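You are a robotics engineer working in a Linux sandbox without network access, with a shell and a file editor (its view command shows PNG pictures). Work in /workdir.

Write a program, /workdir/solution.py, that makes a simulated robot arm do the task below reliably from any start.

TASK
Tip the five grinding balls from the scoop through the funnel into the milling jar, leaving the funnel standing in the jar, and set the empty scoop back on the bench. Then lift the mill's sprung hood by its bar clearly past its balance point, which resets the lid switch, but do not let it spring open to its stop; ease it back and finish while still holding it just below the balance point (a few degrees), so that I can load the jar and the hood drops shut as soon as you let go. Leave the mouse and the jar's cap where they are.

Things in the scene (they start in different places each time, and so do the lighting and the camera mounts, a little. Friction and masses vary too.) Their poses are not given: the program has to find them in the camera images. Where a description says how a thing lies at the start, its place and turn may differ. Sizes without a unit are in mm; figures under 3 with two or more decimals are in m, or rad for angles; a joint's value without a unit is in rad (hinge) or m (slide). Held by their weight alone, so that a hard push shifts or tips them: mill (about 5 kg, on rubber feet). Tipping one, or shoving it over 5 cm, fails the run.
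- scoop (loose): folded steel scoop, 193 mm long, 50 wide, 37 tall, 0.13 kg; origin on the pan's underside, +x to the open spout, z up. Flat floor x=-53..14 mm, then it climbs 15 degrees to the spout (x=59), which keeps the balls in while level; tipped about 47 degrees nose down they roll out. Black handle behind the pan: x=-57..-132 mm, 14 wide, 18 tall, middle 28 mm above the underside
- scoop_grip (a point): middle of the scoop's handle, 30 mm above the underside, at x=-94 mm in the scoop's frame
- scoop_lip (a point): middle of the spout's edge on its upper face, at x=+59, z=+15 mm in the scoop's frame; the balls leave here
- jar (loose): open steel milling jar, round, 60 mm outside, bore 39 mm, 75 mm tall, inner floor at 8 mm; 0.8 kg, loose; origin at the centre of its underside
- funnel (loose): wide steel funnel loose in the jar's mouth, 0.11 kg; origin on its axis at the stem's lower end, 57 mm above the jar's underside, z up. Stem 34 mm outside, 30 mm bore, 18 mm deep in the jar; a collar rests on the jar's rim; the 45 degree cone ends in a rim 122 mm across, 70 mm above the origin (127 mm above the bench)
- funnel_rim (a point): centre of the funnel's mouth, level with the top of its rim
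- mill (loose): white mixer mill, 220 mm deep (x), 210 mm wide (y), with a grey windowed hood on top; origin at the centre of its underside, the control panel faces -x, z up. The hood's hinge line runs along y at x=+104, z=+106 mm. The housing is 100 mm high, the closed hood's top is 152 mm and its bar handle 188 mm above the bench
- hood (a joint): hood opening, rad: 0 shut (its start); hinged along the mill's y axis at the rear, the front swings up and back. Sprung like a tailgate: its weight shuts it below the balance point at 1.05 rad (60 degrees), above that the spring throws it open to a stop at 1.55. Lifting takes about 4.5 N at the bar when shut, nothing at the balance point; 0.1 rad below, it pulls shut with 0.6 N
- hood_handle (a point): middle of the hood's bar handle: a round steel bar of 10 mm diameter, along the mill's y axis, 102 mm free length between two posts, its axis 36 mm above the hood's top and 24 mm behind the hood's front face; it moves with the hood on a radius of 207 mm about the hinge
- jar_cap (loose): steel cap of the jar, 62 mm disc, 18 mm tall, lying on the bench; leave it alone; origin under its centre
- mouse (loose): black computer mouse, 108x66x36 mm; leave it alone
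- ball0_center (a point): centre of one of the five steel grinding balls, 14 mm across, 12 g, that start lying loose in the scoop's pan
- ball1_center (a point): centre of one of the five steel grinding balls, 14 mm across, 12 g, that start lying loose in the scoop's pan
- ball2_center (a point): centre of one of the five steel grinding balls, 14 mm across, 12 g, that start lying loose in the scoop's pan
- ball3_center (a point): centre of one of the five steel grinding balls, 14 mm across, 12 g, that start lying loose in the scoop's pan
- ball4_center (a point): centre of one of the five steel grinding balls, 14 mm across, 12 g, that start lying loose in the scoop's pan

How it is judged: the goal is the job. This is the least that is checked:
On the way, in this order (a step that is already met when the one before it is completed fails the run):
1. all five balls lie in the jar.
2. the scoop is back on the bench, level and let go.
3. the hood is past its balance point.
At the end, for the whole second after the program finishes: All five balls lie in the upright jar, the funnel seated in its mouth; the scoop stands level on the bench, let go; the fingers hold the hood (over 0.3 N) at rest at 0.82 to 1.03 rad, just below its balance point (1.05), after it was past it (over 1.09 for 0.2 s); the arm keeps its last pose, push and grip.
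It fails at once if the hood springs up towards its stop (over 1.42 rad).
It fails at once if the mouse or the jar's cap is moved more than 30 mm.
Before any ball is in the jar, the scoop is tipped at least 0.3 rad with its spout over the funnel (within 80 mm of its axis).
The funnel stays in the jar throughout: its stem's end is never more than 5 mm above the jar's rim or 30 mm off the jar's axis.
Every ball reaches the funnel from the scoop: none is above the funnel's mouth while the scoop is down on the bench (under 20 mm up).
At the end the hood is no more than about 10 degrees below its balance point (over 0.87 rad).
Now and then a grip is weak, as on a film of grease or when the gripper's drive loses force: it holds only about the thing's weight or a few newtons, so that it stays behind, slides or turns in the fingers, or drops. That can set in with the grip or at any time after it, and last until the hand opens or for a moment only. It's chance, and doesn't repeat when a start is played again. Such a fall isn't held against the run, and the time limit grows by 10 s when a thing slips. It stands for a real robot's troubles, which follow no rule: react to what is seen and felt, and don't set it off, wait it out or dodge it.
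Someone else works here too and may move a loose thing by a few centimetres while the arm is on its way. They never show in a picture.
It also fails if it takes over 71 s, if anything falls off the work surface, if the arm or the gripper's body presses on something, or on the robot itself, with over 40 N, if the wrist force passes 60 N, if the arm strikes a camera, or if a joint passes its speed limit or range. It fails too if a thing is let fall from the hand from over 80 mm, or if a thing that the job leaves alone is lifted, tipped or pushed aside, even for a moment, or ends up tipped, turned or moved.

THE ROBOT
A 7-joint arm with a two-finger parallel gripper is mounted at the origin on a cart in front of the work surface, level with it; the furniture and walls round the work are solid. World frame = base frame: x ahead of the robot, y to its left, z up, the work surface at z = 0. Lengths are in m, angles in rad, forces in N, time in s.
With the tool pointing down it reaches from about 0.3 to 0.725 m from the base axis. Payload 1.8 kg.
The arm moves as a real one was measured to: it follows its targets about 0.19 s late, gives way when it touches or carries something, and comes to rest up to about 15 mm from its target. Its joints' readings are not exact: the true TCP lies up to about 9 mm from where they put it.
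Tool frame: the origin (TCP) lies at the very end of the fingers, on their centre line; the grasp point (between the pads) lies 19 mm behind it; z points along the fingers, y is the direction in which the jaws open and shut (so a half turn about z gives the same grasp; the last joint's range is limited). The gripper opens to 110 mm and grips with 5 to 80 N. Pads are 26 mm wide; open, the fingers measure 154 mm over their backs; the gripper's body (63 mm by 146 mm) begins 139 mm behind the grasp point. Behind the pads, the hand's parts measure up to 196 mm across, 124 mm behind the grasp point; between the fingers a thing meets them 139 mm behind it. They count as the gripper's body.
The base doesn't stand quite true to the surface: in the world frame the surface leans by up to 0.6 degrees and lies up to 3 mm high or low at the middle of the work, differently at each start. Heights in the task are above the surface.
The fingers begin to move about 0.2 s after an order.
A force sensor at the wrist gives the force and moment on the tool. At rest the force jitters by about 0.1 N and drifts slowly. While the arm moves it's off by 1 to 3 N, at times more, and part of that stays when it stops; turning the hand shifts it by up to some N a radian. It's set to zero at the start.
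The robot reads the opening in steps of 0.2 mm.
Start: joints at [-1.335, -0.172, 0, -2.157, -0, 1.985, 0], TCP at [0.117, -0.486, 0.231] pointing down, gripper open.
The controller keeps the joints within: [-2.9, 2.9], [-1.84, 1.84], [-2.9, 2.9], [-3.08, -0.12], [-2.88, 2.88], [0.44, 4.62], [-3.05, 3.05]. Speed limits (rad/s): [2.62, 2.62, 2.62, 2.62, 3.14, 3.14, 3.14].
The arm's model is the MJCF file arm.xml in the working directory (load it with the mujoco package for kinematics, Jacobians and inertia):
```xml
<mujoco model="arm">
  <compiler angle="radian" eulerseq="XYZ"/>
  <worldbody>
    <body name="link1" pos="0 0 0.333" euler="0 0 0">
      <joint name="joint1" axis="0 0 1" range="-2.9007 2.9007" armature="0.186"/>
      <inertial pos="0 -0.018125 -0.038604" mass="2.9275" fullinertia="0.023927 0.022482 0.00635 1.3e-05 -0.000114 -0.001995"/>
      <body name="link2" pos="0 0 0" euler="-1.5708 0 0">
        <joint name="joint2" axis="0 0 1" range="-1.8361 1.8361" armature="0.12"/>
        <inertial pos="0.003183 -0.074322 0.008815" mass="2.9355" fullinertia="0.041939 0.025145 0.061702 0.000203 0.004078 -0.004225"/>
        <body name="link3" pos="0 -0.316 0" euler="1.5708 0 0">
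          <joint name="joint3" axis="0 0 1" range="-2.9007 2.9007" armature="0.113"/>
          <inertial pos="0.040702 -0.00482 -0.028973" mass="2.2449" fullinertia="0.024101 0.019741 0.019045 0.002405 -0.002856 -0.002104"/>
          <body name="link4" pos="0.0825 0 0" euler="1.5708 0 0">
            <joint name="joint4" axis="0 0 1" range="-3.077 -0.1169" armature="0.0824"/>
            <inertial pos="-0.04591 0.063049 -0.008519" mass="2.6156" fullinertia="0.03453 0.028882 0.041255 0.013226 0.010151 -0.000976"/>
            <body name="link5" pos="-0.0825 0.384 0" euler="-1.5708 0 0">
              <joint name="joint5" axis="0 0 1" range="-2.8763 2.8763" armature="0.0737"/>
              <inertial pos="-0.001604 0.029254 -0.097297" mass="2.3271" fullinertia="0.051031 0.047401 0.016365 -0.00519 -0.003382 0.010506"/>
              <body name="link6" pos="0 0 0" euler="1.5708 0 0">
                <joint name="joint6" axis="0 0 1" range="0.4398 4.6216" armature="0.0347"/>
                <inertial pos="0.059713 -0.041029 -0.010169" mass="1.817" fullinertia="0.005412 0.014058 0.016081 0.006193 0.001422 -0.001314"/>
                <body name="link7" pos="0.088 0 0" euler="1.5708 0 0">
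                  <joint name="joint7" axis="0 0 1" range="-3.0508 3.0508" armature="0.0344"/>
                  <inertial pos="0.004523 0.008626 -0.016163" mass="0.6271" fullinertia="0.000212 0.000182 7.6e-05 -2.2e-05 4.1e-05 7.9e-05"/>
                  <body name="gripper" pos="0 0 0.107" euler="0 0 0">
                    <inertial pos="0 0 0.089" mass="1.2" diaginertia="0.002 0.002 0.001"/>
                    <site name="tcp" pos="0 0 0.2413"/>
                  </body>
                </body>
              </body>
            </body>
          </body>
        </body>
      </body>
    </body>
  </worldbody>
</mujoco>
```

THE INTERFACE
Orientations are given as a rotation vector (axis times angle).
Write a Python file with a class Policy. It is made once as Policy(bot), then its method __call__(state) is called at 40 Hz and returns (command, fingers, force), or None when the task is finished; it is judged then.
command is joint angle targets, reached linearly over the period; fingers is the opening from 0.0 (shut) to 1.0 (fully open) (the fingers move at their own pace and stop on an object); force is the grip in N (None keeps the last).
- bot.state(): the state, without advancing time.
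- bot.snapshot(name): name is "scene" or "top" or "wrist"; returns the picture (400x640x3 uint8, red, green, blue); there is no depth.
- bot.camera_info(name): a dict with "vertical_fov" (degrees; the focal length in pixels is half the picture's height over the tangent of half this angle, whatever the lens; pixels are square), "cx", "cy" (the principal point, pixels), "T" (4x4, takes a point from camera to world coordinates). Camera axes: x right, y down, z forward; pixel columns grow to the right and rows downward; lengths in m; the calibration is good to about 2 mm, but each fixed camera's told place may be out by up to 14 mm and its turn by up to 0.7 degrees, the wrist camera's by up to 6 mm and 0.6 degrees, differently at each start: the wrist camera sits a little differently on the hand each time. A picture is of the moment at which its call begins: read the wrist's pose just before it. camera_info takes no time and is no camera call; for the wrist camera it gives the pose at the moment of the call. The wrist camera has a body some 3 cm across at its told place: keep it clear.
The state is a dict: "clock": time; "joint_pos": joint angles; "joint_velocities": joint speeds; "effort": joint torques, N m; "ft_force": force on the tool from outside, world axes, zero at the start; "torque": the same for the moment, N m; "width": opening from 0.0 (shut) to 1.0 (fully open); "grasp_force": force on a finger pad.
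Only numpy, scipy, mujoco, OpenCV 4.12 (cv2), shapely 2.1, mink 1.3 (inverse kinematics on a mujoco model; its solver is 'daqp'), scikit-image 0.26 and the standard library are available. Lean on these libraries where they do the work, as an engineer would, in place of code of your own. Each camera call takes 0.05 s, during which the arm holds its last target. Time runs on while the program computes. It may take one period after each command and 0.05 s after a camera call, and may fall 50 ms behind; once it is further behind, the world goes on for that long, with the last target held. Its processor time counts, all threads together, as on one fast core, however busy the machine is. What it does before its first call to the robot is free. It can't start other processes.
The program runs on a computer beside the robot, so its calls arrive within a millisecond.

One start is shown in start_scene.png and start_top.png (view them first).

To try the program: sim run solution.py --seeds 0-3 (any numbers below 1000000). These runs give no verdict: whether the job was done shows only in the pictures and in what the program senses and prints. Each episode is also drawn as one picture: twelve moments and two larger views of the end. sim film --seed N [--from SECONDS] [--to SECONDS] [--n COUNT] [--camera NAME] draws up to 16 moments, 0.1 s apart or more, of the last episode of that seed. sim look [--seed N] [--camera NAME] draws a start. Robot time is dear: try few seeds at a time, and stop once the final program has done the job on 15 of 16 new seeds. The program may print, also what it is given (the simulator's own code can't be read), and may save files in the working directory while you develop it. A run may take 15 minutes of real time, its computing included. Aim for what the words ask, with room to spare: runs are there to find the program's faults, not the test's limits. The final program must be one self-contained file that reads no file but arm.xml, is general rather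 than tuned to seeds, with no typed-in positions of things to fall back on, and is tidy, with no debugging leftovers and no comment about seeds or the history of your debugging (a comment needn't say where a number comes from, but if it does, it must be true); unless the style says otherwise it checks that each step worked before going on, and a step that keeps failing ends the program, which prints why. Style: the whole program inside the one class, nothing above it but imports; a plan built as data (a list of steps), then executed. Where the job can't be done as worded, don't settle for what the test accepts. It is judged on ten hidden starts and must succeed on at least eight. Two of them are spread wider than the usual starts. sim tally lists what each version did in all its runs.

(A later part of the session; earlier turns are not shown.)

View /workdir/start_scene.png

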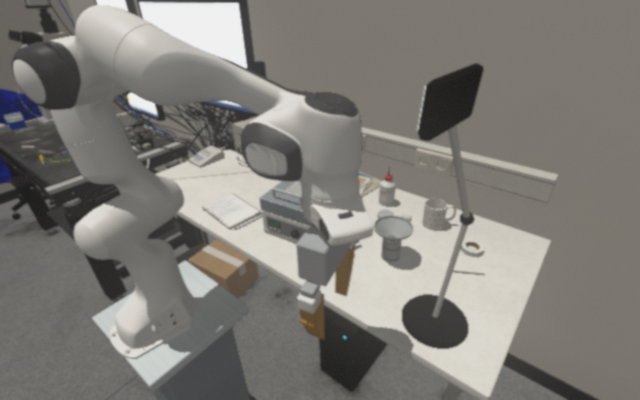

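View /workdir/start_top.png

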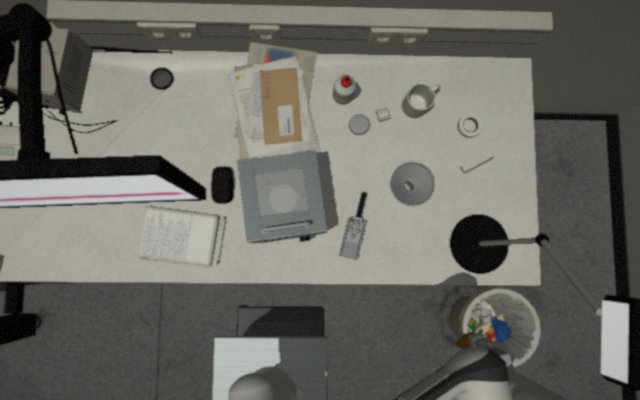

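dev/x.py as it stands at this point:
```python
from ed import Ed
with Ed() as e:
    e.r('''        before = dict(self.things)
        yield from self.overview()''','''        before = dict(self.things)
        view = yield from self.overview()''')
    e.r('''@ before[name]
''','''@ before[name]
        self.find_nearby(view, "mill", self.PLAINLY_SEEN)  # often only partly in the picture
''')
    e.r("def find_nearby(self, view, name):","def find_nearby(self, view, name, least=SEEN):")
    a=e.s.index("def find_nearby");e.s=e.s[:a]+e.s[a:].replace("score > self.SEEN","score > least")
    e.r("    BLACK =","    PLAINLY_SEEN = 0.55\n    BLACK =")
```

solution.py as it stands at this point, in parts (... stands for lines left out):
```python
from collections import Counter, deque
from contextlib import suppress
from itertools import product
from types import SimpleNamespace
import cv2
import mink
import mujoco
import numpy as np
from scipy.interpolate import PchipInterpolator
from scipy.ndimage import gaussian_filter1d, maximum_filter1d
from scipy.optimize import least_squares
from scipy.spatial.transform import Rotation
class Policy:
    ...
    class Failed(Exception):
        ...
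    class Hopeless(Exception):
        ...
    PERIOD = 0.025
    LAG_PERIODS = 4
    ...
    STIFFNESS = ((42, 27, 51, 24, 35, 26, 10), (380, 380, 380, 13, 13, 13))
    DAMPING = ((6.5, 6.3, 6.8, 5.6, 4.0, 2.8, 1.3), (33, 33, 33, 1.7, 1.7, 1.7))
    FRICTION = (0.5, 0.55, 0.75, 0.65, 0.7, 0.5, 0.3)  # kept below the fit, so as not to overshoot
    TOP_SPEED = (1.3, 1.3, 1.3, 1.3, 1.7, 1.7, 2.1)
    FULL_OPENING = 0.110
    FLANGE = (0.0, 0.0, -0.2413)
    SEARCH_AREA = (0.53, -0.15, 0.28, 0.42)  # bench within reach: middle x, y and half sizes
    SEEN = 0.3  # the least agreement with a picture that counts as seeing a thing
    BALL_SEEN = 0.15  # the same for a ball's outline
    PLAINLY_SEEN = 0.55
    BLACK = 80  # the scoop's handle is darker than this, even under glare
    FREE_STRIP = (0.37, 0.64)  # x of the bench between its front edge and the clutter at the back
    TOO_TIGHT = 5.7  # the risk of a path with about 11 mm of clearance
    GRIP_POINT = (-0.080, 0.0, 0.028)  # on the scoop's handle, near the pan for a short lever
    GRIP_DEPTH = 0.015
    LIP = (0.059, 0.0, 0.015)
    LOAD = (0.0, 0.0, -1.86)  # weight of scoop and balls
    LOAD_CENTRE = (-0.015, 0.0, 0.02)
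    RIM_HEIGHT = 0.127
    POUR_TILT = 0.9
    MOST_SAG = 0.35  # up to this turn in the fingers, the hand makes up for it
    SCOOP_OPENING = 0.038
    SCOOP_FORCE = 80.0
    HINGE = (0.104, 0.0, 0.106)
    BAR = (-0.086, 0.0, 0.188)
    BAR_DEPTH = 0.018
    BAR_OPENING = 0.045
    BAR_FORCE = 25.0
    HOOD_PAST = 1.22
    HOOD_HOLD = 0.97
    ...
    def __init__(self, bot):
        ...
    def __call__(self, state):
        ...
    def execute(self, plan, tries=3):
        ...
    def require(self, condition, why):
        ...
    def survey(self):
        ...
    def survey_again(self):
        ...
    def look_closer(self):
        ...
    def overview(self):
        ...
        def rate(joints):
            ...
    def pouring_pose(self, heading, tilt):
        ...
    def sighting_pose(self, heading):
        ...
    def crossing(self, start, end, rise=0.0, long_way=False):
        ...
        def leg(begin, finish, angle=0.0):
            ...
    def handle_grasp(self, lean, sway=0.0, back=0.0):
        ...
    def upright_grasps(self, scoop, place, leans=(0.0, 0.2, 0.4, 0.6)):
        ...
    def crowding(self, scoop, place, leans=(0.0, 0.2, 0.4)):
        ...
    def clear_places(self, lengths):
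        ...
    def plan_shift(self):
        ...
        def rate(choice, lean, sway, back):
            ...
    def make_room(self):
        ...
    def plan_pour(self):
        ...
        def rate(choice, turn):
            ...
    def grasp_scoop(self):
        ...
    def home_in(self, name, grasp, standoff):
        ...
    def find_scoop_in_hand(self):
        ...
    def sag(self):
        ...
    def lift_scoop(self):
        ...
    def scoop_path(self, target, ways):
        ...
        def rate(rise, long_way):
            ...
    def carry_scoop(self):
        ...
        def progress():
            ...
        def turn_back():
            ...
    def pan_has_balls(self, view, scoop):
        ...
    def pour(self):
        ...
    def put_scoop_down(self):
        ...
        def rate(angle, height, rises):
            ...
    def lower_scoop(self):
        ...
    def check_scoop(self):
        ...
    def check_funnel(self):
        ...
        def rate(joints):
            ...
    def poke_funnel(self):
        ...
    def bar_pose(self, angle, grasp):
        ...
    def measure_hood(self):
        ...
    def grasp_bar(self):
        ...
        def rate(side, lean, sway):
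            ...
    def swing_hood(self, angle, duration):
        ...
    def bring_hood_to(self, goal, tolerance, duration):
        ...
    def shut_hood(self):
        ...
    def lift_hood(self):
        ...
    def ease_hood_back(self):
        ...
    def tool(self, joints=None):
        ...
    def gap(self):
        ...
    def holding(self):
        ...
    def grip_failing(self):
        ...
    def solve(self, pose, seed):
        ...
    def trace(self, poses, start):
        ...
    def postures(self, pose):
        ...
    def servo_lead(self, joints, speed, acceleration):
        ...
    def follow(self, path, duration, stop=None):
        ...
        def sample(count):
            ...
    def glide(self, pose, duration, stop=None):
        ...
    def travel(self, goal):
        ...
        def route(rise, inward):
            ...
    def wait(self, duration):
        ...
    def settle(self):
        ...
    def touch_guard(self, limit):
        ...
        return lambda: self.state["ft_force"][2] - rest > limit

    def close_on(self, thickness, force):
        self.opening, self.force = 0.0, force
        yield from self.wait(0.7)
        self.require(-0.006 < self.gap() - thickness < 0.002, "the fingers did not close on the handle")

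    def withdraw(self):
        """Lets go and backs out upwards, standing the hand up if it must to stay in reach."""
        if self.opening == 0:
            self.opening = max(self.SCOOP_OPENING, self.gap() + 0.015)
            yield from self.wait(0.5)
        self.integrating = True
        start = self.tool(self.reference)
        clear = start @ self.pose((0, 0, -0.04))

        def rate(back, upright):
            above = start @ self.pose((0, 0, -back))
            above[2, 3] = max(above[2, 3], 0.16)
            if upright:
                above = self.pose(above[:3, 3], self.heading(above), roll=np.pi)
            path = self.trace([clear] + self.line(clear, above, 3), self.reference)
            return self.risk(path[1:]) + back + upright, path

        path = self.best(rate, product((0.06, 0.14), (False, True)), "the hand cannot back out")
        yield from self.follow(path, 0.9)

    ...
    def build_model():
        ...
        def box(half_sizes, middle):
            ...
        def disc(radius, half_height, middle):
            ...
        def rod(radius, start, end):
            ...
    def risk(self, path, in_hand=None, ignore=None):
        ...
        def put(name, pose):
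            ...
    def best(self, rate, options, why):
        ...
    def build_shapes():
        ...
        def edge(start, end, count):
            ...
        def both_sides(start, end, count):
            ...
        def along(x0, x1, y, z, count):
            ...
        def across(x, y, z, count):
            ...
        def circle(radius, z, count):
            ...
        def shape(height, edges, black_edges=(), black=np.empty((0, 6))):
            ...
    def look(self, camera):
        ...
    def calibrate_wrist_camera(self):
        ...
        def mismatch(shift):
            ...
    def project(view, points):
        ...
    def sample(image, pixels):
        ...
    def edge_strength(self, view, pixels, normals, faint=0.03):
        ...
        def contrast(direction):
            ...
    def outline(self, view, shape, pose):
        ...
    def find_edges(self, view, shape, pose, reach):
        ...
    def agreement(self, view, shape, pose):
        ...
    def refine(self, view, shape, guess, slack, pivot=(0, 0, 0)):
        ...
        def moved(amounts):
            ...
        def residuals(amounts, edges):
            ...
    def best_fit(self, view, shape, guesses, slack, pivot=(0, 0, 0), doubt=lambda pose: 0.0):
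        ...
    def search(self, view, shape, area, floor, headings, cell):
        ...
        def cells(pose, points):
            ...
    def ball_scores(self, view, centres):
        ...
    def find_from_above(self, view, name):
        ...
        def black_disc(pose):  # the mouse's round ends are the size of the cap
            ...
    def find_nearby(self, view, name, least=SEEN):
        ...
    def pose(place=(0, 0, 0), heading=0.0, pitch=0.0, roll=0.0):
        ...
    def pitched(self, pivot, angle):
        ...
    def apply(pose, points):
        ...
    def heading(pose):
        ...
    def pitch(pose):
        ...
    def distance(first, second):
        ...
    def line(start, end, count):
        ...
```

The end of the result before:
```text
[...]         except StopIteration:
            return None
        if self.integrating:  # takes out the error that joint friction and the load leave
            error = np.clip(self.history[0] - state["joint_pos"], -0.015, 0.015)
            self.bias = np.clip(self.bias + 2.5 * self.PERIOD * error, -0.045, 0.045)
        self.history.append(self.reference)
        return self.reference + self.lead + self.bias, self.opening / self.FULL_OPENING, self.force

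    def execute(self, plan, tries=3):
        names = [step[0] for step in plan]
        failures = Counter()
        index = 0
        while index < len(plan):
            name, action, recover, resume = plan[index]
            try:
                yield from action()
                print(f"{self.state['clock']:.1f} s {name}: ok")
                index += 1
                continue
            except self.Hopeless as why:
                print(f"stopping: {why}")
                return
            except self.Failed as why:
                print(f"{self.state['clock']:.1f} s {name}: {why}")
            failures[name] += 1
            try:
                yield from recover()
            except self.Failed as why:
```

```bash
cd /workdir && sim tally | head -8; sim --help 2>&1 | head -30; sim tally --help 2>&1 | head; ls -t dev | head -20; grep -il fall dev/*.txt; grep -iE "fall|^seed|peak" dev/o*.txt | head -60; grep -n "def pour" -A62 solution.py
```

```text
versions 1-15: 16 runs
version 16, dev/w.py: 1 runs, on seeds 3; peak wrist force 6 N, highest fall 54 mm, largest shift of a thing to be left alone 0 mm
version 17, dev/w.py: 1 runs, on seeds 11; peak wrist force 6 N, highest fall 78 mm, largest shift of a thing to be left alone 0 mm
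version 18, dev/w.py: 1 runs, on seeds 36; peak wrist force 6 N, highest fall 1 mm, largest shift of a thing to be left alone 0 mm
version 19, dev/w.py: 1 runs, on seeds 29; peak wrist force 6 N, highest fall 43 mm, largest shift of a thing to be left alone 0 mm
version 20, dev/w.py: 1 runs, on seeds 55; peak wrist force 6 N, highest fall 47 mm, largest shift of a thing to be left alone 0 mm
version 21, dev/w.py: 1 runs, on seeds 16; peak wrist force 7 N, highest fall 60 mm, largest shift of a thing to be left alone 0 mm
version 22, dev/w.py: 1 runs, on seeds 10; peak wrist force 6 N, highest fall 61 mm, largest shift of a thing to be left alone 0 mm
usage: sim [-h] {run,look,film,tally} ...

positional arguments:
  {run,look,film,tally}

options:
  -h, --help            show this help message and exit
usage: sim tally [-h] [program]

positional arguments:
  program

options:
  -h, --help  show this help message and exit
m.png
o2.txt
a.png
o1.txt
x.py
o.txt
f.py
g.py
fin.py
run_36.pkl
w.py
run_13.pkl
run_10.pkl
run_16.pkl
run.sh
wrap.txt
lift.py
run_55.pkl
run_29.pkl
lay.pkl
dev/o.txt:seed 1007: ran (43.3 s, 3.6 s of it while the program computed)
dev/o.txt:  peaks (forces smoothed over 0.04 s; joint_speed as a share of its limit): {'wrist_N': 5.65, 'joint_speed': 0.49}; upsets: ['mill was moved 19 mm at 12.9 s']
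dev/o.txt:seed 1007 drawn, picture: /workdir/pics/film_34_1007.png
dev/o.txt:seed 12: ran (44.17 s, 3.47 s of it while the program computed)
dev/o.txt:  peaks (forces smoothed over 0.04 s; joint_speed as a share of its limit): {'wrist_N': 5.74, 'joint_speed': 0.64}
dev/o.txt:seed 12 drawn, picture: /workdir/pics/film_35_12.png
dev/o1.txt:seed 2000: ran (43.83 s, 3.77 s of it while the program computed)
dev/o1.txt:  peaks (forces smoothed over 0.04 s; joint_speed as a share of its limit): {'wrist_N': 5.5, 'joint_speed': 0.64}; upsets: ['mill was moved 18 mm at 30.8 s']
dev/o1.txt:seed 2001: ran (57.89 s, 4.99 s of it while the program computed)
dev/o1.txt:  peaks (forces smoothed over 0.04 s; joint_speed as a share of its limit): {'wrist_N': 5.35, 'joint_speed': 0.64}
dev/o1.txt:seed 2002: ran (43.9 s, 3.67 s of it while the program computed)
dev/o1.txt:  peaks (forces smoothed over 0.04 s; joint_speed as a share of its limit): {'wrist_N': 5.86, 'joint_speed': 0.63}
dev/o1.txt:seed 2003: ran (52.65 s, 4.9 s of it while the program computed)
dev/o1.txt:  peaks (forces smoothed over 0.04 s; joint_speed as a share of its limit): {'wrist_N': 5.79, 'joint_speed': 0.64}
dev/o1.txt:seed 2004: ran (54.73 s, 5.08 s of it while the program computed)
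dev/o1.txt:  peaks (forces smoothed over 0.04 s; joint_speed as a share of its limit): {'wrist_N': 6.08, 'joint_speed': 0.48}; upsets: ['mill was moved 35 mm at 5.7 s']
dev/o1.txt:seed 2005: ran (47.55 s, 3.9 s of it while the program computed)
dev/o1.txt:  peaks (forces smoothed over 0.04 s; joint_speed as a share of its limit): {'wrist_N': 9.0, 'joint_speed': 0.64}; upsets: ['mill was moved 27 mm at 33.4 s']
dev/o1.txt:seed 2006: ran (47.34 s, 3.84 s of it while the program computed)
dev/o1.txt:  peaks (forces smoothed over 0.04 s; joint_speed as a share of its limit): {'wrist_N': 5.8, 'joint_speed': 0.63}; upsets: ['mill was moved 24 mm at 7.1 s']
dev/o1.txt:seed 2007: ran (43.28 s, 3.77 s of it while the program computed)
dev/o1.txt:  peaks (forces smoothed over 0.04 s; joint_speed as a share of its limit): {'wrist_N': 5.54, 'joint_speed': 0.42}; upsets: ['mill was moved 34 mm at 7.1 s']
dev/o1.txt:seed 2000 drawn, picture: /workdir/pics/film_43_2000.png
dev/o1.txt:seed 2001 drawn, picture: /workdir/pics/film_43_2001.png
dev/o1.txt:seed 2002 drawn, picture: /workdir/pics/film_43_2002.png
dev/o1.txt:seed 2003 drawn, picture: /workdir/pics/film_43_2003.png
dev/o1.txt:seed 2004 drawn, picture: /workdir/pics/film_43_2004.png
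dev/o1.txt:seed 2005 drawn, picture: /workdir/pics/film_43_2005.png
dev/o1.txt:seed 2006 drawn, picture: /workdir/pics/film_43_2006.png
dev/o1.txt:seed 2007 drawn, picture: /workdir/pics/film_43_2007.png
dev/o2.txt:seed 2008: ran (54.05 s, 4.72 s of it while the program computed)
dev/o2.txt:  peaks (forces smoothed over 0.04 s; joint_speed as a share of its limit): {'wrist_N': 6.71, 'joint_speed': 0.64}
dev/o2.txt:seed 2009: ran (44.18 s, 3.66 s of it while the program computed)
dev/o2.txt:  peaks (forces smoothed over 0.04 s; joint_speed as a share of its limit): {'wrist_N': 6.16, 'joint_speed': 0.64}; upsets: ['mill was moved 31 mm at 31.1 s']
dev/o2.txt:seed 2010: ran (41.31 s, 3.71 s of it while the program computed)
dev/o2.txt:  peaks (forces smoothed over 0.04 s; joint_speed as a share of its limit): {'wrist_N': 5.54, 'joint_speed': 0.64}
dev/o2.txt:seed 2011: ran (28.97 s, 2.77 s of it while the program computed)
dev/o2.txt:  peaks (forces smoothed over 0.04 s; joint_speed as a share of its limit): {'wrist_N': 6.13, 'joint_speed': 0.63}
dev/o2.txt:seed 2012: ran (42.23 s, 3.7 s of it while the program computed)
dev/o2.txt:  peaks (forces smoothed over 0.04 s; joint_speed as a share of its limit): {'wrist_N': 5.63, 'joint_speed': 0.52}
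dev/o2.txt:seed 2013: ran (51.29 s, 4.29 s of it while the program computed)
dev/o2.txt:  peaks (forces smoothed over 0.04 s; joint_speed as a share of its limit): {'wrist_N': 6.12, 'joint_speed': 0.63}; upsets: ['mill was moved 24 mm at 6.6 s']
dev/o2.txt:seed 2014: ran (43.74 s, 3.77 s of it while the program computed)
dev/o2.txt:  peaks (forces smoothed over 0.04 s; joint_speed as a share of its limit): {'wrist_N': 5.75, 'joint_speed': 0.53}; upsets: ['mill was moved 28 mm at 30.4 s']
dev/o2.txt:seed 2015: ran (47.29 s, 4.04 s of it while the program computed)
dev/o2.txt:  peaks (forces smoothed over 0.04 s; joint_speed as a share of its limit): {'wrist_N': 5.28, 'joint_speed': 0.48}; upsets: ['mill was moved 31 mm at 32.6 s']
dev/o2.txt:seed 2008 drawn, picture: /workdir/pics/film_51_2008.png
dev/o2.txt:seed 2009 drawn, picture: /workdir/pics/film_51_2009.png
dev/o2.txt:seed 2010 drawn, picture: /workdir/pics/film_51_2010.png
dev/o2.txt:seed 2011 drawn, picture: /workdir/pics/film_51_2011.png
dev/o2.txt:seed 2012 drawn, picture: /workdir/pics/film_51_2012.png
dev/o2.txt:seed 2013 drawn, picture: /workdir/pics/film_51_2013.png
dev/o2.txt:seed 2014 drawn, picture: /workdir/pics/film_51_2014.png
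dev/o2.txt:seed 2015 drawn, picture: /workdir/pics/film_51_2015.png
197:    def pouring_pose(self, heading, tilt):
198-        """The scoop with its lip just short of the funnel's axis; the lip sinks as it tips."""
199-        height = self.RIM_HEIGHT + 0.043 * np.exp(-2.5 * tilt)
200-        return (self.pose(self.things["funnel"][:3, 3], heading)
201-                @ self.pose((-0.012, 0, height), pitch=tilt) @ self.pose(-np.array(self.LIP)))
202-
203-    def sighting_pose(self, heading):
204-        """The pan over the funnel, a little nose up to keep the balls at the back."""
205-        return self.pouring_pose(heading, 0) @ self.pose((0.04, 0, 0)) @ self.pitched(self.GRIP_POINT, -0.1)
206-
207-    def crossing(self, start, end, rise=0.0, long_way=False):
208-        """Tool poses that go up, across at the rise above the higher end, and down."""
209-        height = max(start[2, 3], end[2, 3]) + rise
210-        first, second = (self.pose((0, 0, height - pose[2, 3])) @ pose for pose in (start, end))
211-        turn = np.angle(np.exp(1j * (self.heading(end) - self.heading(start))))
212-        extra = -2 * np.pi * np.sign(turn) * long_way
213-
214-        def leg(begin, finish, angle=0.0):
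215-            length = self.distance(begin, finish) + 0.1 * abs(angle)
216-            return self.line(begin, finish, int(length / 0.06 + 0.999))
217-
218-        across = leg(first, second, turn + extra) or [second]
219-        for count, pose in enumerate(across, 1):
220-            pose[:3, :3] = self.pose(heading=extra * count / len(across))[:3, :3] @ pose[:3, :3]
221-        return leg(start, first) + across + leg(second, end)
222-
223-    def handle_grasp(self, lean, sway=0.0, back=0.0):
224-        """The tool in the scoop's frame: leaning over the handle, swayed aside, moved back along it."""
225-        return (self.pose(np.subtract(self.GRIP_POINT, (back, 0, 0)), roll=sway)
226-                @ self.pose(pitch=-lean, roll=np.pi) @ self.pose((0, 0, self.GRIP_DEPTH)))
227-
228-    def upright_grasps(self, scoop, place, leans=(0.0, 0.2, 0.4, 0.6)):
229-        """The grasps that come straight down on the scoop, ease it over to the place and lift it there."""
230-        grasps = []
231-        for lean in leans:
232-            grasp = self.handle_grasp(lean)
233-            lifted = [self.pose((0, 0, height)) @ place @ grasp for height in (0.03, 0.1, 0.155)]
234-            for raised in self.postures(self.pose((0, 0, 0.155)) @ scoop @ grasp):
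235-                with suppress(self.Failed):
236-                    down = self.trace(self.line(self.tool(raised), scoop @ grasp, 2), raised)
237-                    up = self.trace(lifted, down[-1])
238-                    risk = max(self.risk(down), self.risk(up[1:], np.linalg.inv(grasp)))
239-                    grasps.append(SimpleNamespace(risk=risk, lean=lean, grasp=grasp, raised=raised, lifted=up[-1]))
240-        return grasps
241-
242-    def crowding(self, scoop, place, leans=(0.0, 0.2, 0.4)):
243-        return min((choice.risk for choice in self.upright_grasps(scoop, place, leans)), default=np.inf)
244-
245-    def clear_places(self, lengths):
246-        """(cost, pose) for the scoop where it is and at the given distances around, best first."""
247-        scoop = self.things["scoop"]
248-        around = [self.pose((length * np.cos(bearing), length * np.sin(bearing), 0)) @ scoop
249-                  for length, bearing in product(lengths, np.arange(10) * np.pi / 5)]
250-        places = [scoop] + [place for place in around if self.FREE_STRIP[0] < place[0, 3] < self.FREE_STRIP[1]]
251-        return sorted(((self.crowding(place, place, (0.1,)) + 20 * self.distance(place, scoop), place)
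252-                       for place in places), key=lambda choice: choice[0])
253-
254-    def plan_shift(self):
255-        """A slanting grasp and a short level move that bring the scoop into the clear."""
256-        scoop = self.things["scoop"]
257-
258-        def rate(choice, lean, sway, back):
259-            cost, place = choice
--
421:    def pour(self):
422-        """Tips the scoop about its lip, looks that the pan is empty, and tips it back."""
423-        poses = [self.pouring_pose(self.route.heading, tilt) @ np.linalg.inv(self.in_hand)
424-                 for tilt in np.linspace(0, self.POUR_TILT, 9)]
425-        yield from self.glide(poses[0], 0.8)
426-        path = self.trace(poses[1:], self.reference)
427-        self.tipped = True
428-        yield from self.follow(path, 3.6, lambda: not self.holding())
429-        yield from self.wait(0.3)
430-        view = self.find_scoop_in_hand()
431-        self.emptied = not self.pan_has_balls(view, view.tool @ self.in_hand)
432-        if self.sag() < self.MOST_SAG:
433-            level = round(max(self.sag(), 0) / self.POUR_TILT * (len(path) - 1))
434-            yield from self.follow(path[level:][::-1], 1.2)
435-        self.require(self.emptied, "balls are left in the scoop")
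436-
437-    def put_scoop_down(self):
438-        """Takes the scoop to its clear place. If it hangs nose down, lays it down over its spout."""
439-        home, hang = self.things["scoop"], 0.0
440-
441-        def rate(angle, height, rises):
442-            target = self.pose((0, 0, height)) @ home @ self.pitched(self.LIP, angle)
443-            return abs(angle), (angle, self.scoop_path(target, product(rises, (False, True))))
444-
445-        for height, rises in ((0.03, (0.0, 0.03, 0.07, 0.12)), (0.008, (0.0,))):
446-            if self.holding():
447-                self.find_scoop_in_hand()
448-                angles = [self.sag()] + ([0.0] if self.sag() < self.MOST_SAG else [])
449-                hang, path = self.best(rate, product(angles, [height], [rises]), "the scoop's place is out of reach")
450-                yield from self.follow(path, 0.25 * len(path), self.touch_guard(10))
451-                yield from self.wait(0.1)
452-        if self.holding() and hang > self.MOST_SAG:
453-            self.force = 5.0
454-            shifts = [self.apply(self.pitched(self.LIP, angle), self.GRIP_POINT) - self.GRIP_POINT
455-                      for angle in np.linspace(hang, 0.05, 8)[1:]]
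456-            poses = [home @ self.pose(shift) @ self.route.grasp for shift in shifts]
457-            yield from self.follow(self.trace(poses, self.reference), 2.0, self.touch_guard(15))
458-        yield from self.lower_scoop()
459-
460-    def lower_scoop(self):
461-        """Lowers the scoop until the bench takes its weight, and lets go."""
462-        self.integrating = False
463-        yield from self.wait(0.15)
464-        height = (self.apply(self.tool() @ self.in_hand, self.GRIP_POINT)
465-                  - self.apply(self.things["scoop"], self.GRIP_POINT))[2]
466-        if self.holding() and height > 0.002:
467-            below = self.pose((0, 0, -height - 0.01)) @ self.tool(self.reference)
468-            yield from self.glide(below, 0.8 + 10 * height, self.touch_guard(2))
469-        yield from self.withdraw()
470-
471-    def check_scoop(self):
472-        """The scoop must stand on the bench, emptied over the funnel."""
473-        view = self.look("wrist")
474-        if not self.find_nearby(view, "scoop"):
475-            yield from self.survey_again()
476-            view = yield from self.overview()
477-        self.require(self.emptied or not self.pan_has_balls(view, self.things["scoop"]), "balls are left in the scoop")
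478-        if not self.tipped:
479-            raise self.Hopeless("the balls were spilt on the way to the funnel")
480-
481-    def check_funnel(self):
482-        """Looks straight down the funnel: it must stand, and no balls may be wedged across its throat."""
483-        def rate(joints):
```

```bash
cd /workdir && cp solution.py dev/v27.py; grep -n "pouring_pose\|sighting_pose" solution.py; grep -n "def withdraw" -A32 solution.py; sed -n 275,420p solution.py; cat dev/ed.py dev/fin.py
```

```text
197:    def pouring_pose(self, heading, tilt):
203:    def sighting_pose(self, heading):
205:        return self.pouring_pose(heading, 0) @ self.pose((0.04, 0, 0)) @ self.pitched(self.GRIP_POINT, -0.1)
303:            tipping = [self.pouring_pose(heading, tilt) @ grasp for tilt in np.linspace(0, self.POUR_TILT + 0.1, 4)]
304:            sighting = self.sighting_pose(heading) @ grasp
393:        sighting = self.sighting_pose(self.route.heading) @ np.linalg.inv(self.in_hand)
423:        poses = [self.pouring_pose(self.route.heading, tilt) @ np.linalg.inv(self.in_hand)
705:    def withdraw(self):
706-        """Lets go and backs out upwards, standing the hand up if it must to stay in reach."""
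707-        if self.opening == 0:
708-            self.opening = max(self.SCOOP_OPENING, self.gap() + 0.015)
709-            yield from self.wait(0.5)
710-        self.integrating = True
711-        start = self.tool(self.reference)
712-        clear = start @ self.pose((0, 0, -0.04))
713-
714-        def rate(back, upright):
715-            above = start @ self.pose((0, 0, -back))
716-            above[2, 3] = max(above[2, 3], 0.16)
717-            if upright:
718-                above = self.pose(above[:3, 3], self.heading(above), roll=np.pi)
719-            path = self.trace([clear] + self.line(clear, above, 3), self.reference)
720-            return self.risk(path[1:]) + back + upright, path
721-
722-        path = self.best(rate, product((0.06, 0.14), (False, True)), "the hand cannot back out")
723-        yield from self.follow(path, 0.9)
724-
725-    # ------------------------------------------------------------- clearance
726-
727-    @staticmethod
728-    def build_model():
729-        """The arm with rough collision shapes, the fixed furniture, and the things near the work."""
730-        def box(half_sizes, middle):
731-            return dict(type=mujoco.mjtGeom.mjGEOM_BOX, size=half_sizes, pos=middle)
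732-
733-        def disc(radius, half_height, middle):
734-            return dict(type=mujoco.mjtGeom.mjGEOM_CYLINDER, size=(radius, half_height, 0), pos=middle)
735-
736-        def rod(radius, start, end):
737-            return dict(type=mujoco.mjtGeom.mjGEOM_CAPSULE, size=(radius, 0, 0), fromto=start + end)
        scoop = self.things["scoop"]
        for _, place in self.clear_places((0.025, 0.05))[:3]:
            if self.crowding(scoop, place) < self.TOO_TIGHT:
                self.sidestep = place @ np.linalg.inv(scoop)
                return
        self.sidestep = np.eye(4)
        place, grasp, held, raised = self.plan_shift()
        yield from self.travel(raised)
        yield from self.home_in("scoop", grasp, -0.07 * self.tool(raised)[:3, 2])
        yield from self.close_on(0.014, self.SCOOP_FORCE)
        self.require(not self.grip_failing(), "the grip gave way")
        self.in_hand = np.linalg.inv(held)
        yield from self.glide(self.pose((0, 0, 0.01)) @ self.tool(self.reference), 0.3)
        place[2, 3] = self.things["scoop"][2, 3]
        yield from self.glide(self.pose((0, 0, 0.008)) @ place @ held, 1.2)
        self.require(self.holding(), "the scoop has left the fingers")
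        self.things["scoop"] = place
        yield from self.lower_scoop()
        self.require(self.find_nearby(self.look("wrist"), "scoop")
                     and self.distance(self.things["scoop"], place) < 0.025, "the scoop did not come along")

    def plan_pour(self):
        """Picks the hand's lean on the handle together with the side to pour from."""
        scoop = self.things["scoop"]

        def rate(choice, turn):
            grasp, in_hand = choice.grasp, np.linalg.inv(choice.grasp)
            heading, long_way = self.heading(scoop) + turn, abs(turn) > np.pi
            tipping = [self.pouring_pose(heading, tilt) @ grasp for tilt in np.linspace(0, self.POUR_TILT + 0.1, 4)]
            sighting = self.sighting_pose(heading) @ grasp
            for rise in (0.0, 0.06):
                carry = self.trace(self.crossing(self.tool(choice.lifted), sighting, rise, long_way), choice.lifted)
                carry_risk = self.risk(carry, in_hand, ignore="funnel")
                if carry_risk < 4:
                    break
            pour = self.trace(tipping, carry[-1])
            risk = choice.risk + carry_risk + self.risk(pour, in_hand, ignore="funnel")
            travel = np.abs(np.diff(np.vstack([carry, pour]), axis=0)).max(axis=1).sum()
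            effort = 0.6 * travel + 0.2 * abs(choice.raised[6] - self.reference[6]) + 10 * rise
            return (risk + effort + 3 * abs(choice.lean - 0.45) + 10 * (choice.risk > self.TOO_TIGHT),
                    SimpleNamespace(grasp=grasp, raised=choice.raised, heading=heading, way=(rise, long_way)))

        options = product(self.upright_grasps(scoop, self.sidestep @ scoop), np.arange(-17, 18) * 0.3)
        self.route = self.best(rate, options, "no way to pour is in reach")
        yield

    def grasp_scoop(self):
        grasp, planned = self.route.grasp, self.things["scoop"]
        yield from self.travel(self.route.raised)
        yield from self.home_in("scoop", grasp, (0, 0, 0.06))
        scoop = self.things["scoop"]
        if self.distance(scoop, planned) > 0.02:
            self.require(self.crowding(scoop, self.sidestep @ scoop) < self.TOO_TIGHT,
                         "the scoop has been moved to a tight spot")
        self.unloaded_torque = self.state["torque"]
        yield from self.close_on(0.014, self.SCOOP_FORCE)
        self.in_hand = np.linalg.inv(grasp)
        miss = (self.apply(np.linalg.inv(self.tool()) @ scoop, self.GRIP_POINT)
                - self.apply(self.in_hand, self.GRIP_POINT))
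        self.in_hand[:3, 3] += miss * (1, 0, 1)  # closing has centred the handle between the jaws

    def home_in(self, name, grasp, standoff):
        """Comes down on a grasp, given in the thing's frame, looking at the thing on the way."""
        for _ in range(3):
            yield from self.settle()
            self.require(self.find_nearby(self.look("wrist"), name), f"the wrist camera does not see the {name}")
            hover = self.pose(standoff) @ self.things[name] @ grasp
            way = self.distance(hover, self.tool())
            if way < 0.008:
                break
            bumped = yield from self.glide(hover, 0.5 + 4 * way, self.touch_guard(8))
            self.require(not bumped, "the hand met something on the way down")
        bumped = yield from self.glide(self.things[name] @ grasp, 1.0, self.touch_guard(8))
        self.require(not bumped, "the fingers met something on the way down")
        yield from self.settle()
        self.find_nearby(self.look("wrist"), name)
        self.require(self.distance(self.things[name] @ grasp, self.tool()) < 0.011, f"the {name} has moved")

    def find_scoop_in_hand(self):
        """Measures how the scoop sits in the fingers and returns the picture."""
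        self.require(self.holding(), "the scoop has left the fingers")
        view = self.look("wrist")
        guesses = [view.tool @ self.in_hand @ self.pitched(self.GRIP_POINT, angle) @ self.pose((slide, 0, 0))
                   for angle in np.arange(-5, 30) * 0.05 for slide in (-0.003, 0, 0.003)]
        score, pose = self.best_fit(view, self.shapes["scoop"], guesses + [self.things["scoop"]],
                                    (0.004, 0.002, 0.002, 0, 0.02, 0.02), self.GRIP_POINT)
        self.require(score > self.SEEN, "the scoop is not seen in the fingers")
        self.in_hand = np.linalg.inv(view.tool) @ pose
        return view

    def sag(self):
        return self.pitch(self.route.grasp @ self.in_hand)

    def lift_scoop(self):
        """Lifts so little that no ball rolls out if the scoop sags; the pan must be seen or felt to come up."""
        start, scoop = self.tool()[2, 3], self.things["scoop"]
        yield from self.glide(self.pose((0, 0, 0.03)) @ self.tool(self.reference), 1.2,
                              lambda: self.tool()[2, 3] > start + 0.01 or self.grip_failing())
        self.require(not self.grip_failing(), "the grip gave way")
        view = self.find_scoop_in_hand()
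        seen = ((view.tool @ self.in_hand)[2, 3] - scoop[2, 3]) / (view.tool[2, 3] - start)
        lever = self.apply(scoop, self.LOAD_CENTRE) - self.apply(view.tool, self.FLANGE)
        jaw_axis = view.tool[:3, 1]
        felt = (self.state["torque"] - self.unloaded_torque) @ jaw_axis / (np.cross(lever, self.LOAD) @ jaw_axis)
        self.require(felt > 0.6 or (felt > 0.25 and seen > 0.5), "the scoop slips in the fingers")

    def scoop_path(self, target, ways):
        """The joint path to a scoop pose by the clearest of the ways, each a (rise, long_way)."""
        def rate(rise, long_way):
            poses = self.crossing(self.tool(self.reference), target @ np.linalg.inv(self.in_hand), rise, long_way)
            path = self.trace(poses, self.reference)
            return self.risk(path[1:], self.in_hand) + 0.3 * len(path), path

        return self.best(rate, ways, "the scoop cannot be taken there")

    def carry_scoop(self):
        """Brings the pan over the funnel, from where the wrist camera sees the rim on either side."""
        clear = self.pose((0, 0, 0.025)) @ self.sidestep @ self.tool(self.reference)
        sighting = self.sighting_pose(self.route.heading) @ np.linalg.inv(self.in_hand)
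        path = self.trace([clear] + self.crossing(clear, sighting, *self.route.way), self.reference)

        def progress():
            return np.linalg.norm(path - self.reference, axis=1).argmin()

        def turn_back():
            return self.grip_failing() and progress() < 0.6 * len(path)

        if (yield from self.follow(path, 0.2 + 0.27 * len(path), turn_back)):
            way_back = np.vstack([self.reference, path[max(progress() - 1, 0)::-1]])
            if self.holding():
                yield from self.follow(way_back, 0.2 * len(way_back), self.touch_guard(10))
            yield from self.lower_scoop()
            raise self.Failed("the grip gave way")
        self.things["scoop"], self.sidestep = self.sidestep @ self.things["scoop"], np.eye(4)
        yield from self.settle()
        view = self.find_scoop_in_hand()
        self.require(self.sag() < self.MOST_SAG, "the scoop has turned in the fingers")
        outline = self.project(view, self.apply(view.tool @ self.in_hand, self.shapes["scoop"].points))
        cv2.fillConvexPoly(view.free, cv2.convexHull(outline.astype(np.int32)), 0)
        self.require(self.find_nearby(view, "funnel"), "the funnel is not under the scoop")

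    def pan_has_balls(self, view, scoop):
        x, y = np.mgrid[-0.043:0.05:0.001, -0.015:0.0151:0.001].reshape(2, -1)
        centres = np.c_[x, y, 0.010 + np.tan(np.radians(15)) * np.maximum(x - 0.014, 0)]
        return self.ball_scores(view, self.apply(scoop, centres)).max() > self.BALL_SEEN

import re
class Ed:
    def __enter__(s): s.s=open('/workdir/solution.py').read(); return s
    def __exit__(s,t,*a):
        if t is None: open('/workdir/solution.py','w').write(s.s)
    def r(s,a,b):
        assert s.s.count(a)==1,(s.s.count(a),a); s.s=s.s.replace(a,b)
    def m(s,name,text):
        k=re.search(r'^    def '+name+r'\(.*?(?=^    (?:def |@|# ---)|\Z)',s.s,re.S|re.M); assert k,name
        s.s=s.s[:k.start()]+(text.strip('\n')+'\n\n' if text else '')+s.s[k.end():]
import re,sys,subprocess,cv2,numpy as np
txt=open(sys.argv[1]).read();ims=[]
for m in re.finditer(r'^seed (\d+): .*?(?=^seed|\Z)',txt,re.S|re.M):
    s=m[1];t=re.search(r'([\d.]+) s check funnel: ok',m[0])
    end=cv2.imread(re.search(rf'seed {s} drawn, picture: (\S+)',txt)[1])[675:]
    j=np.zeros((270,270,3),'u1')
    if t:
        f=subprocess.run(f'sim film --seed {s} --from {t[1]} --to {t[1]} --n 1 --camera wrist',shell=True,capture_output=True,text=True).stdout.split()[-1]
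        g=np.log(cv2.imread(f)[80:170,255:345].mean(2)+10);lo,hi=np.percentile(g[25:65,25:65],[0,99])
        j=cv2.cvtColor(cv2.resize(np.clip((g-lo)/(hi-lo)*220+25,0,255).astype('u1'),(270,270),interpolation=2),8)
    cv2.putText(j,s,(5,25),0,.8,(0,0,255),2);ims.append(np.hstack([j,cv2.resize(end,(720,270),interpolation=3)]))
ims+=[ims[0]*0]*(len(ims)%2)
cv2.imwrite('dev/m.png',np.vstack([np.hstack(ims[i:i+2]) for i in range(0,len(ims),2)]))
```

```bash
cd /workdir && cat > dev/x.py <<'EOF'
from ed import Ed
with Ed() as e:
    e.r('"""The scoop with its lip just short of the funnel\'s axis; the lip sinks as it tips."""',
        '"""The lip is just past the funnel\'s axis, so the balls land on the cone; it sinks as the scoop tips."""')
    e.r("self.pose((-0.012, 0, height), pitch=tilt)","self.pose((0.004, 0, height), pitch=tilt)")
    e.r("self.pouring_pose(heading, 0) @ self.pose((0.04, 0, 0))","self.pouring_pose(heading, 0) @ self.pose((0.024, 0, 0))")
    e.r('''        clear = start @ self.pose((0, 0, -0.04))

        def rate(back, upright):
''','''
        def rate(back, upright):
            clear = start @ self.pose((0, 0, -0.04)) if back else self.pose((0, 0, 0.04)) @ start
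''')
    e.r("return self.risk(path[1:]) + back + upright, path","return self.risk(path[1:]) + (back if back else 10) + upright, path")
    e.r("product((0.06, 0.14), (False, True))","product((0.06, 0.14, 0.0), (False, True))")
    e.r("Lets go and backs out upwards, standing the hand up if it must to stay in reach.","Lets go and backs out upwards; goes straight up, or stands the hand up, if it must to stay in reach.")
EOF
python dev/x.py && awk 'length>120' solution.py; sim run solution.py --seeds 2011,2001,2003,2008 > dev/o.txt; grep -v ": ok" dev/o.txt; sim tally | tail -1; python dev/fin.py dev/o.txt
```

View /workdir/dev/m.png

```text
seed 2011: ran (53.39 s, 3.72 s of it while the program computed)
  peaks (forces smoothed over 0.04 s; joint_speed as a share of its limit): {'wrist_N': 5.73, 'joint_speed': 0.63}; upsets: ['mill was moved 30 mm at 38.9 s']
  printed:
    39.3 s grasp bar: the mill has moved
    done: holding the hood at 0.96 rad
seed 2001: ran (45.64 s, 3.62 s of it while the program computed)
  peaks (forces smoothed over 0.04 s; joint_speed as a share of its limit): {'wrist_N': 5.43, 'joint_speed': 0.63}
  printed:
    done: holding the hood at 0.98 rad
seed 2003: ran (57.98 s, 5.05 s of it while the program computed)
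  peaks (forces smoothed over 0.04 s; joint_speed as a share of its limit): {'wrist_N': 5.57, 'joint_speed': 0.64}
  printed:
    done: holding the hood at 0.97 rad
seed 2008: ran (54.5 s, 4.88 s of it while the program computed)
  peaks (forces smoothed over 0.04 s; joint_speed as a share of its limit): {'wrist_N': 5.8, 'joint_speed': 0.64}
  printed:
    done: holding the hood at 0.98 rad
seed 2001 drawn, picture: /workdir/pics/film_55_2001.png
seed 2003 drawn, picture: /workdir/pics/film_55_2003.png
seed 2008 drawn, picture: /workdir/pics/film_55_2008.png
seed 2011 drawn, picture: /workdir/pics/film_55_2011.png
4 run
version 28, solution.py as it stands: 4 runs, on seeds 2001,2003,2008,2011; peak wrist force 6 N, highest fall 58 mm, largest shift of a thing to be left alone 0 mm
```

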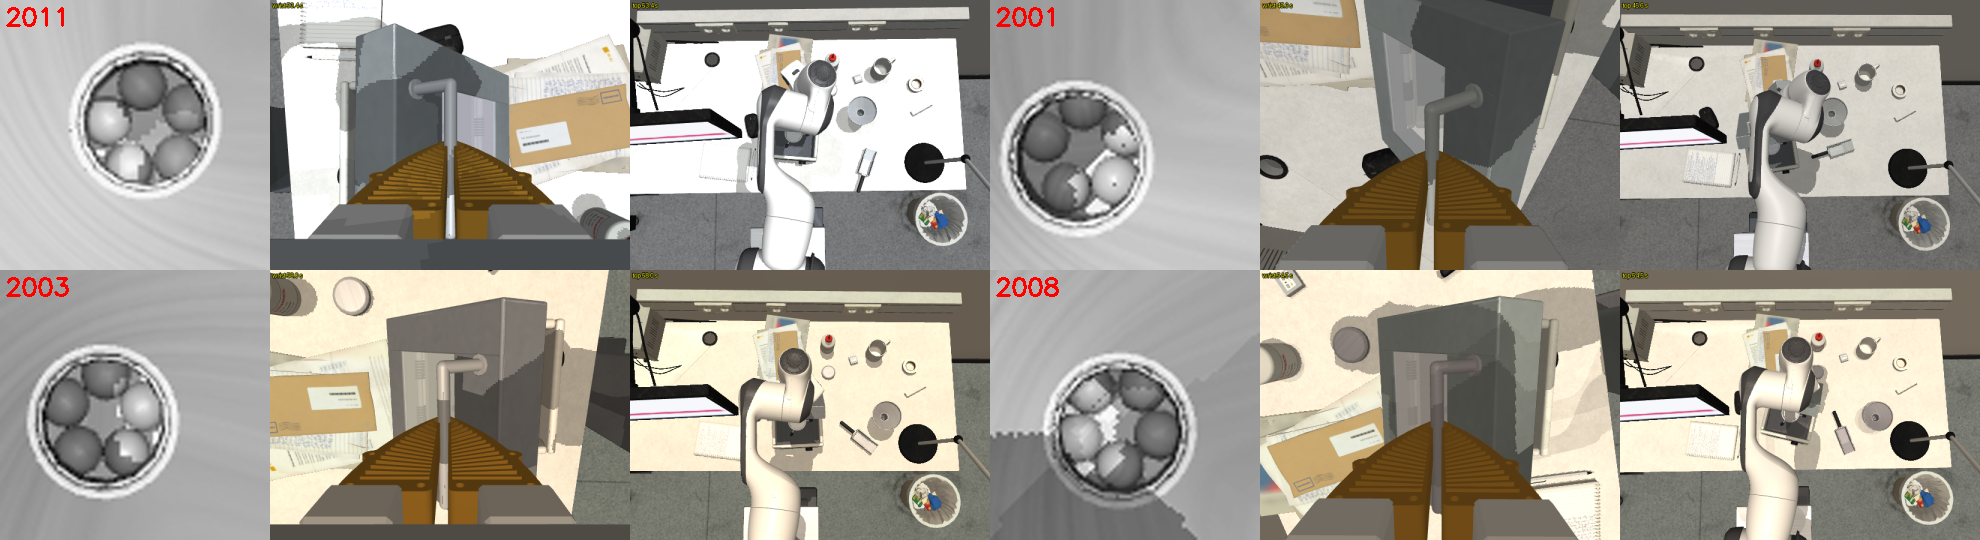

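```bash
cd /workdir && sim run solution.py --seeds 3000-3007 > dev/o3.txt; grep -v ": ok\|drawn\|printed" dev/o3.txt; sim tally | tail -1; python dev/fin.py dev/o3.txt
```

View /workdir/dev/m.png

```text
seed 3000: ran (56.77 s, 4.97 s of it while the program computed)
  peaks (forces smoothed over 0.04 s; joint_speed as a share of its limit): {'wrist_N': 6.56, 'joint_speed': 0.5}; upsets: ['mill was moved 17 mm at 11.8 s']
    done: holding the hood at 0.98 rad
seed 3001: ran (49.34 s, 4.07 s of it while the program computed)
  peaks (forces smoothed over 0.04 s; joint_speed as a share of its limit): {'wrist_N': 5.94, 'joint_speed': 0.64}
    11.3 s lift scoop: the grip gave way
    done: holding the hood at 0.97 rad
seed 3002: ran (53.38 s, 5.11 s of it while the program computed)
  peaks (forces smoothed over 0.04 s; joint_speed as a share of its limit): {'wrist_N': 6.32, 'joint_speed': 0.64}
    11.1 s make room: the grip gave way
    done: holding the hood at 0.96 rad
seed 3003: ran (43.89 s, 3.74 s of it while the program computed)
  peaks (forces smoothed over 0.04 s; joint_speed as a share of its limit): {'wrist_N': 6.41, 'joint_speed': 0.53}
    done: holding the hood at 0.96 rad
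seed 3004: ran (43.75 s, 3.67 s of it while the program computed)
  peaks (forces smoothed over 0.04 s; joint_speed as a share of its limit): {'wrist_N': 5.72, 'joint_speed': 0.41}
    done: holding the hood at 0.99 rad
seed 3005: ran (60.93 s, 4.95 s of it while the program computed)
  peaks (forces smoothed over 0.04 s; joint_speed as a share of its limit): {'wrist_N': 6.74, 'joint_speed': 0.64}; upsets: ['mill was moved 35 mm at 46.5 s']
    47.1 s grasp bar: the mill has moved
    done: holding the hood at 0.99 rad
seed 3006: ran (53.43 s, 4.95 s of it while the program computed)
  peaks (forces smoothed over 0.04 s; joint_speed as a share of its limit): {'wrist_N': 5.31, 'joint_speed': 0.53}; upsets: ['mill was moved 27 mm at 7.4 s']
    done: holding the hood at 0.98 rad
seed 3007: ran (45.05 s, 3.57 s of it while the program computed)
  peaks (forces smoothed over 0.04 s; joint_speed as a share of its limit): {'wrist_N': 5.55, 'joint_speed': 0.65}; upsets: ['mill was moved 22 mm at 9.3 s']
    done: holding the hood at 0.98 rad
8 run
version 28, solution.py as it stands: 12 runs, on seeds 2001,2003,2008,2011,3000-3007; peak wrist force 7 N, highest fall 92 mm, largest shift of a thing to be left alone 0 mm
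```

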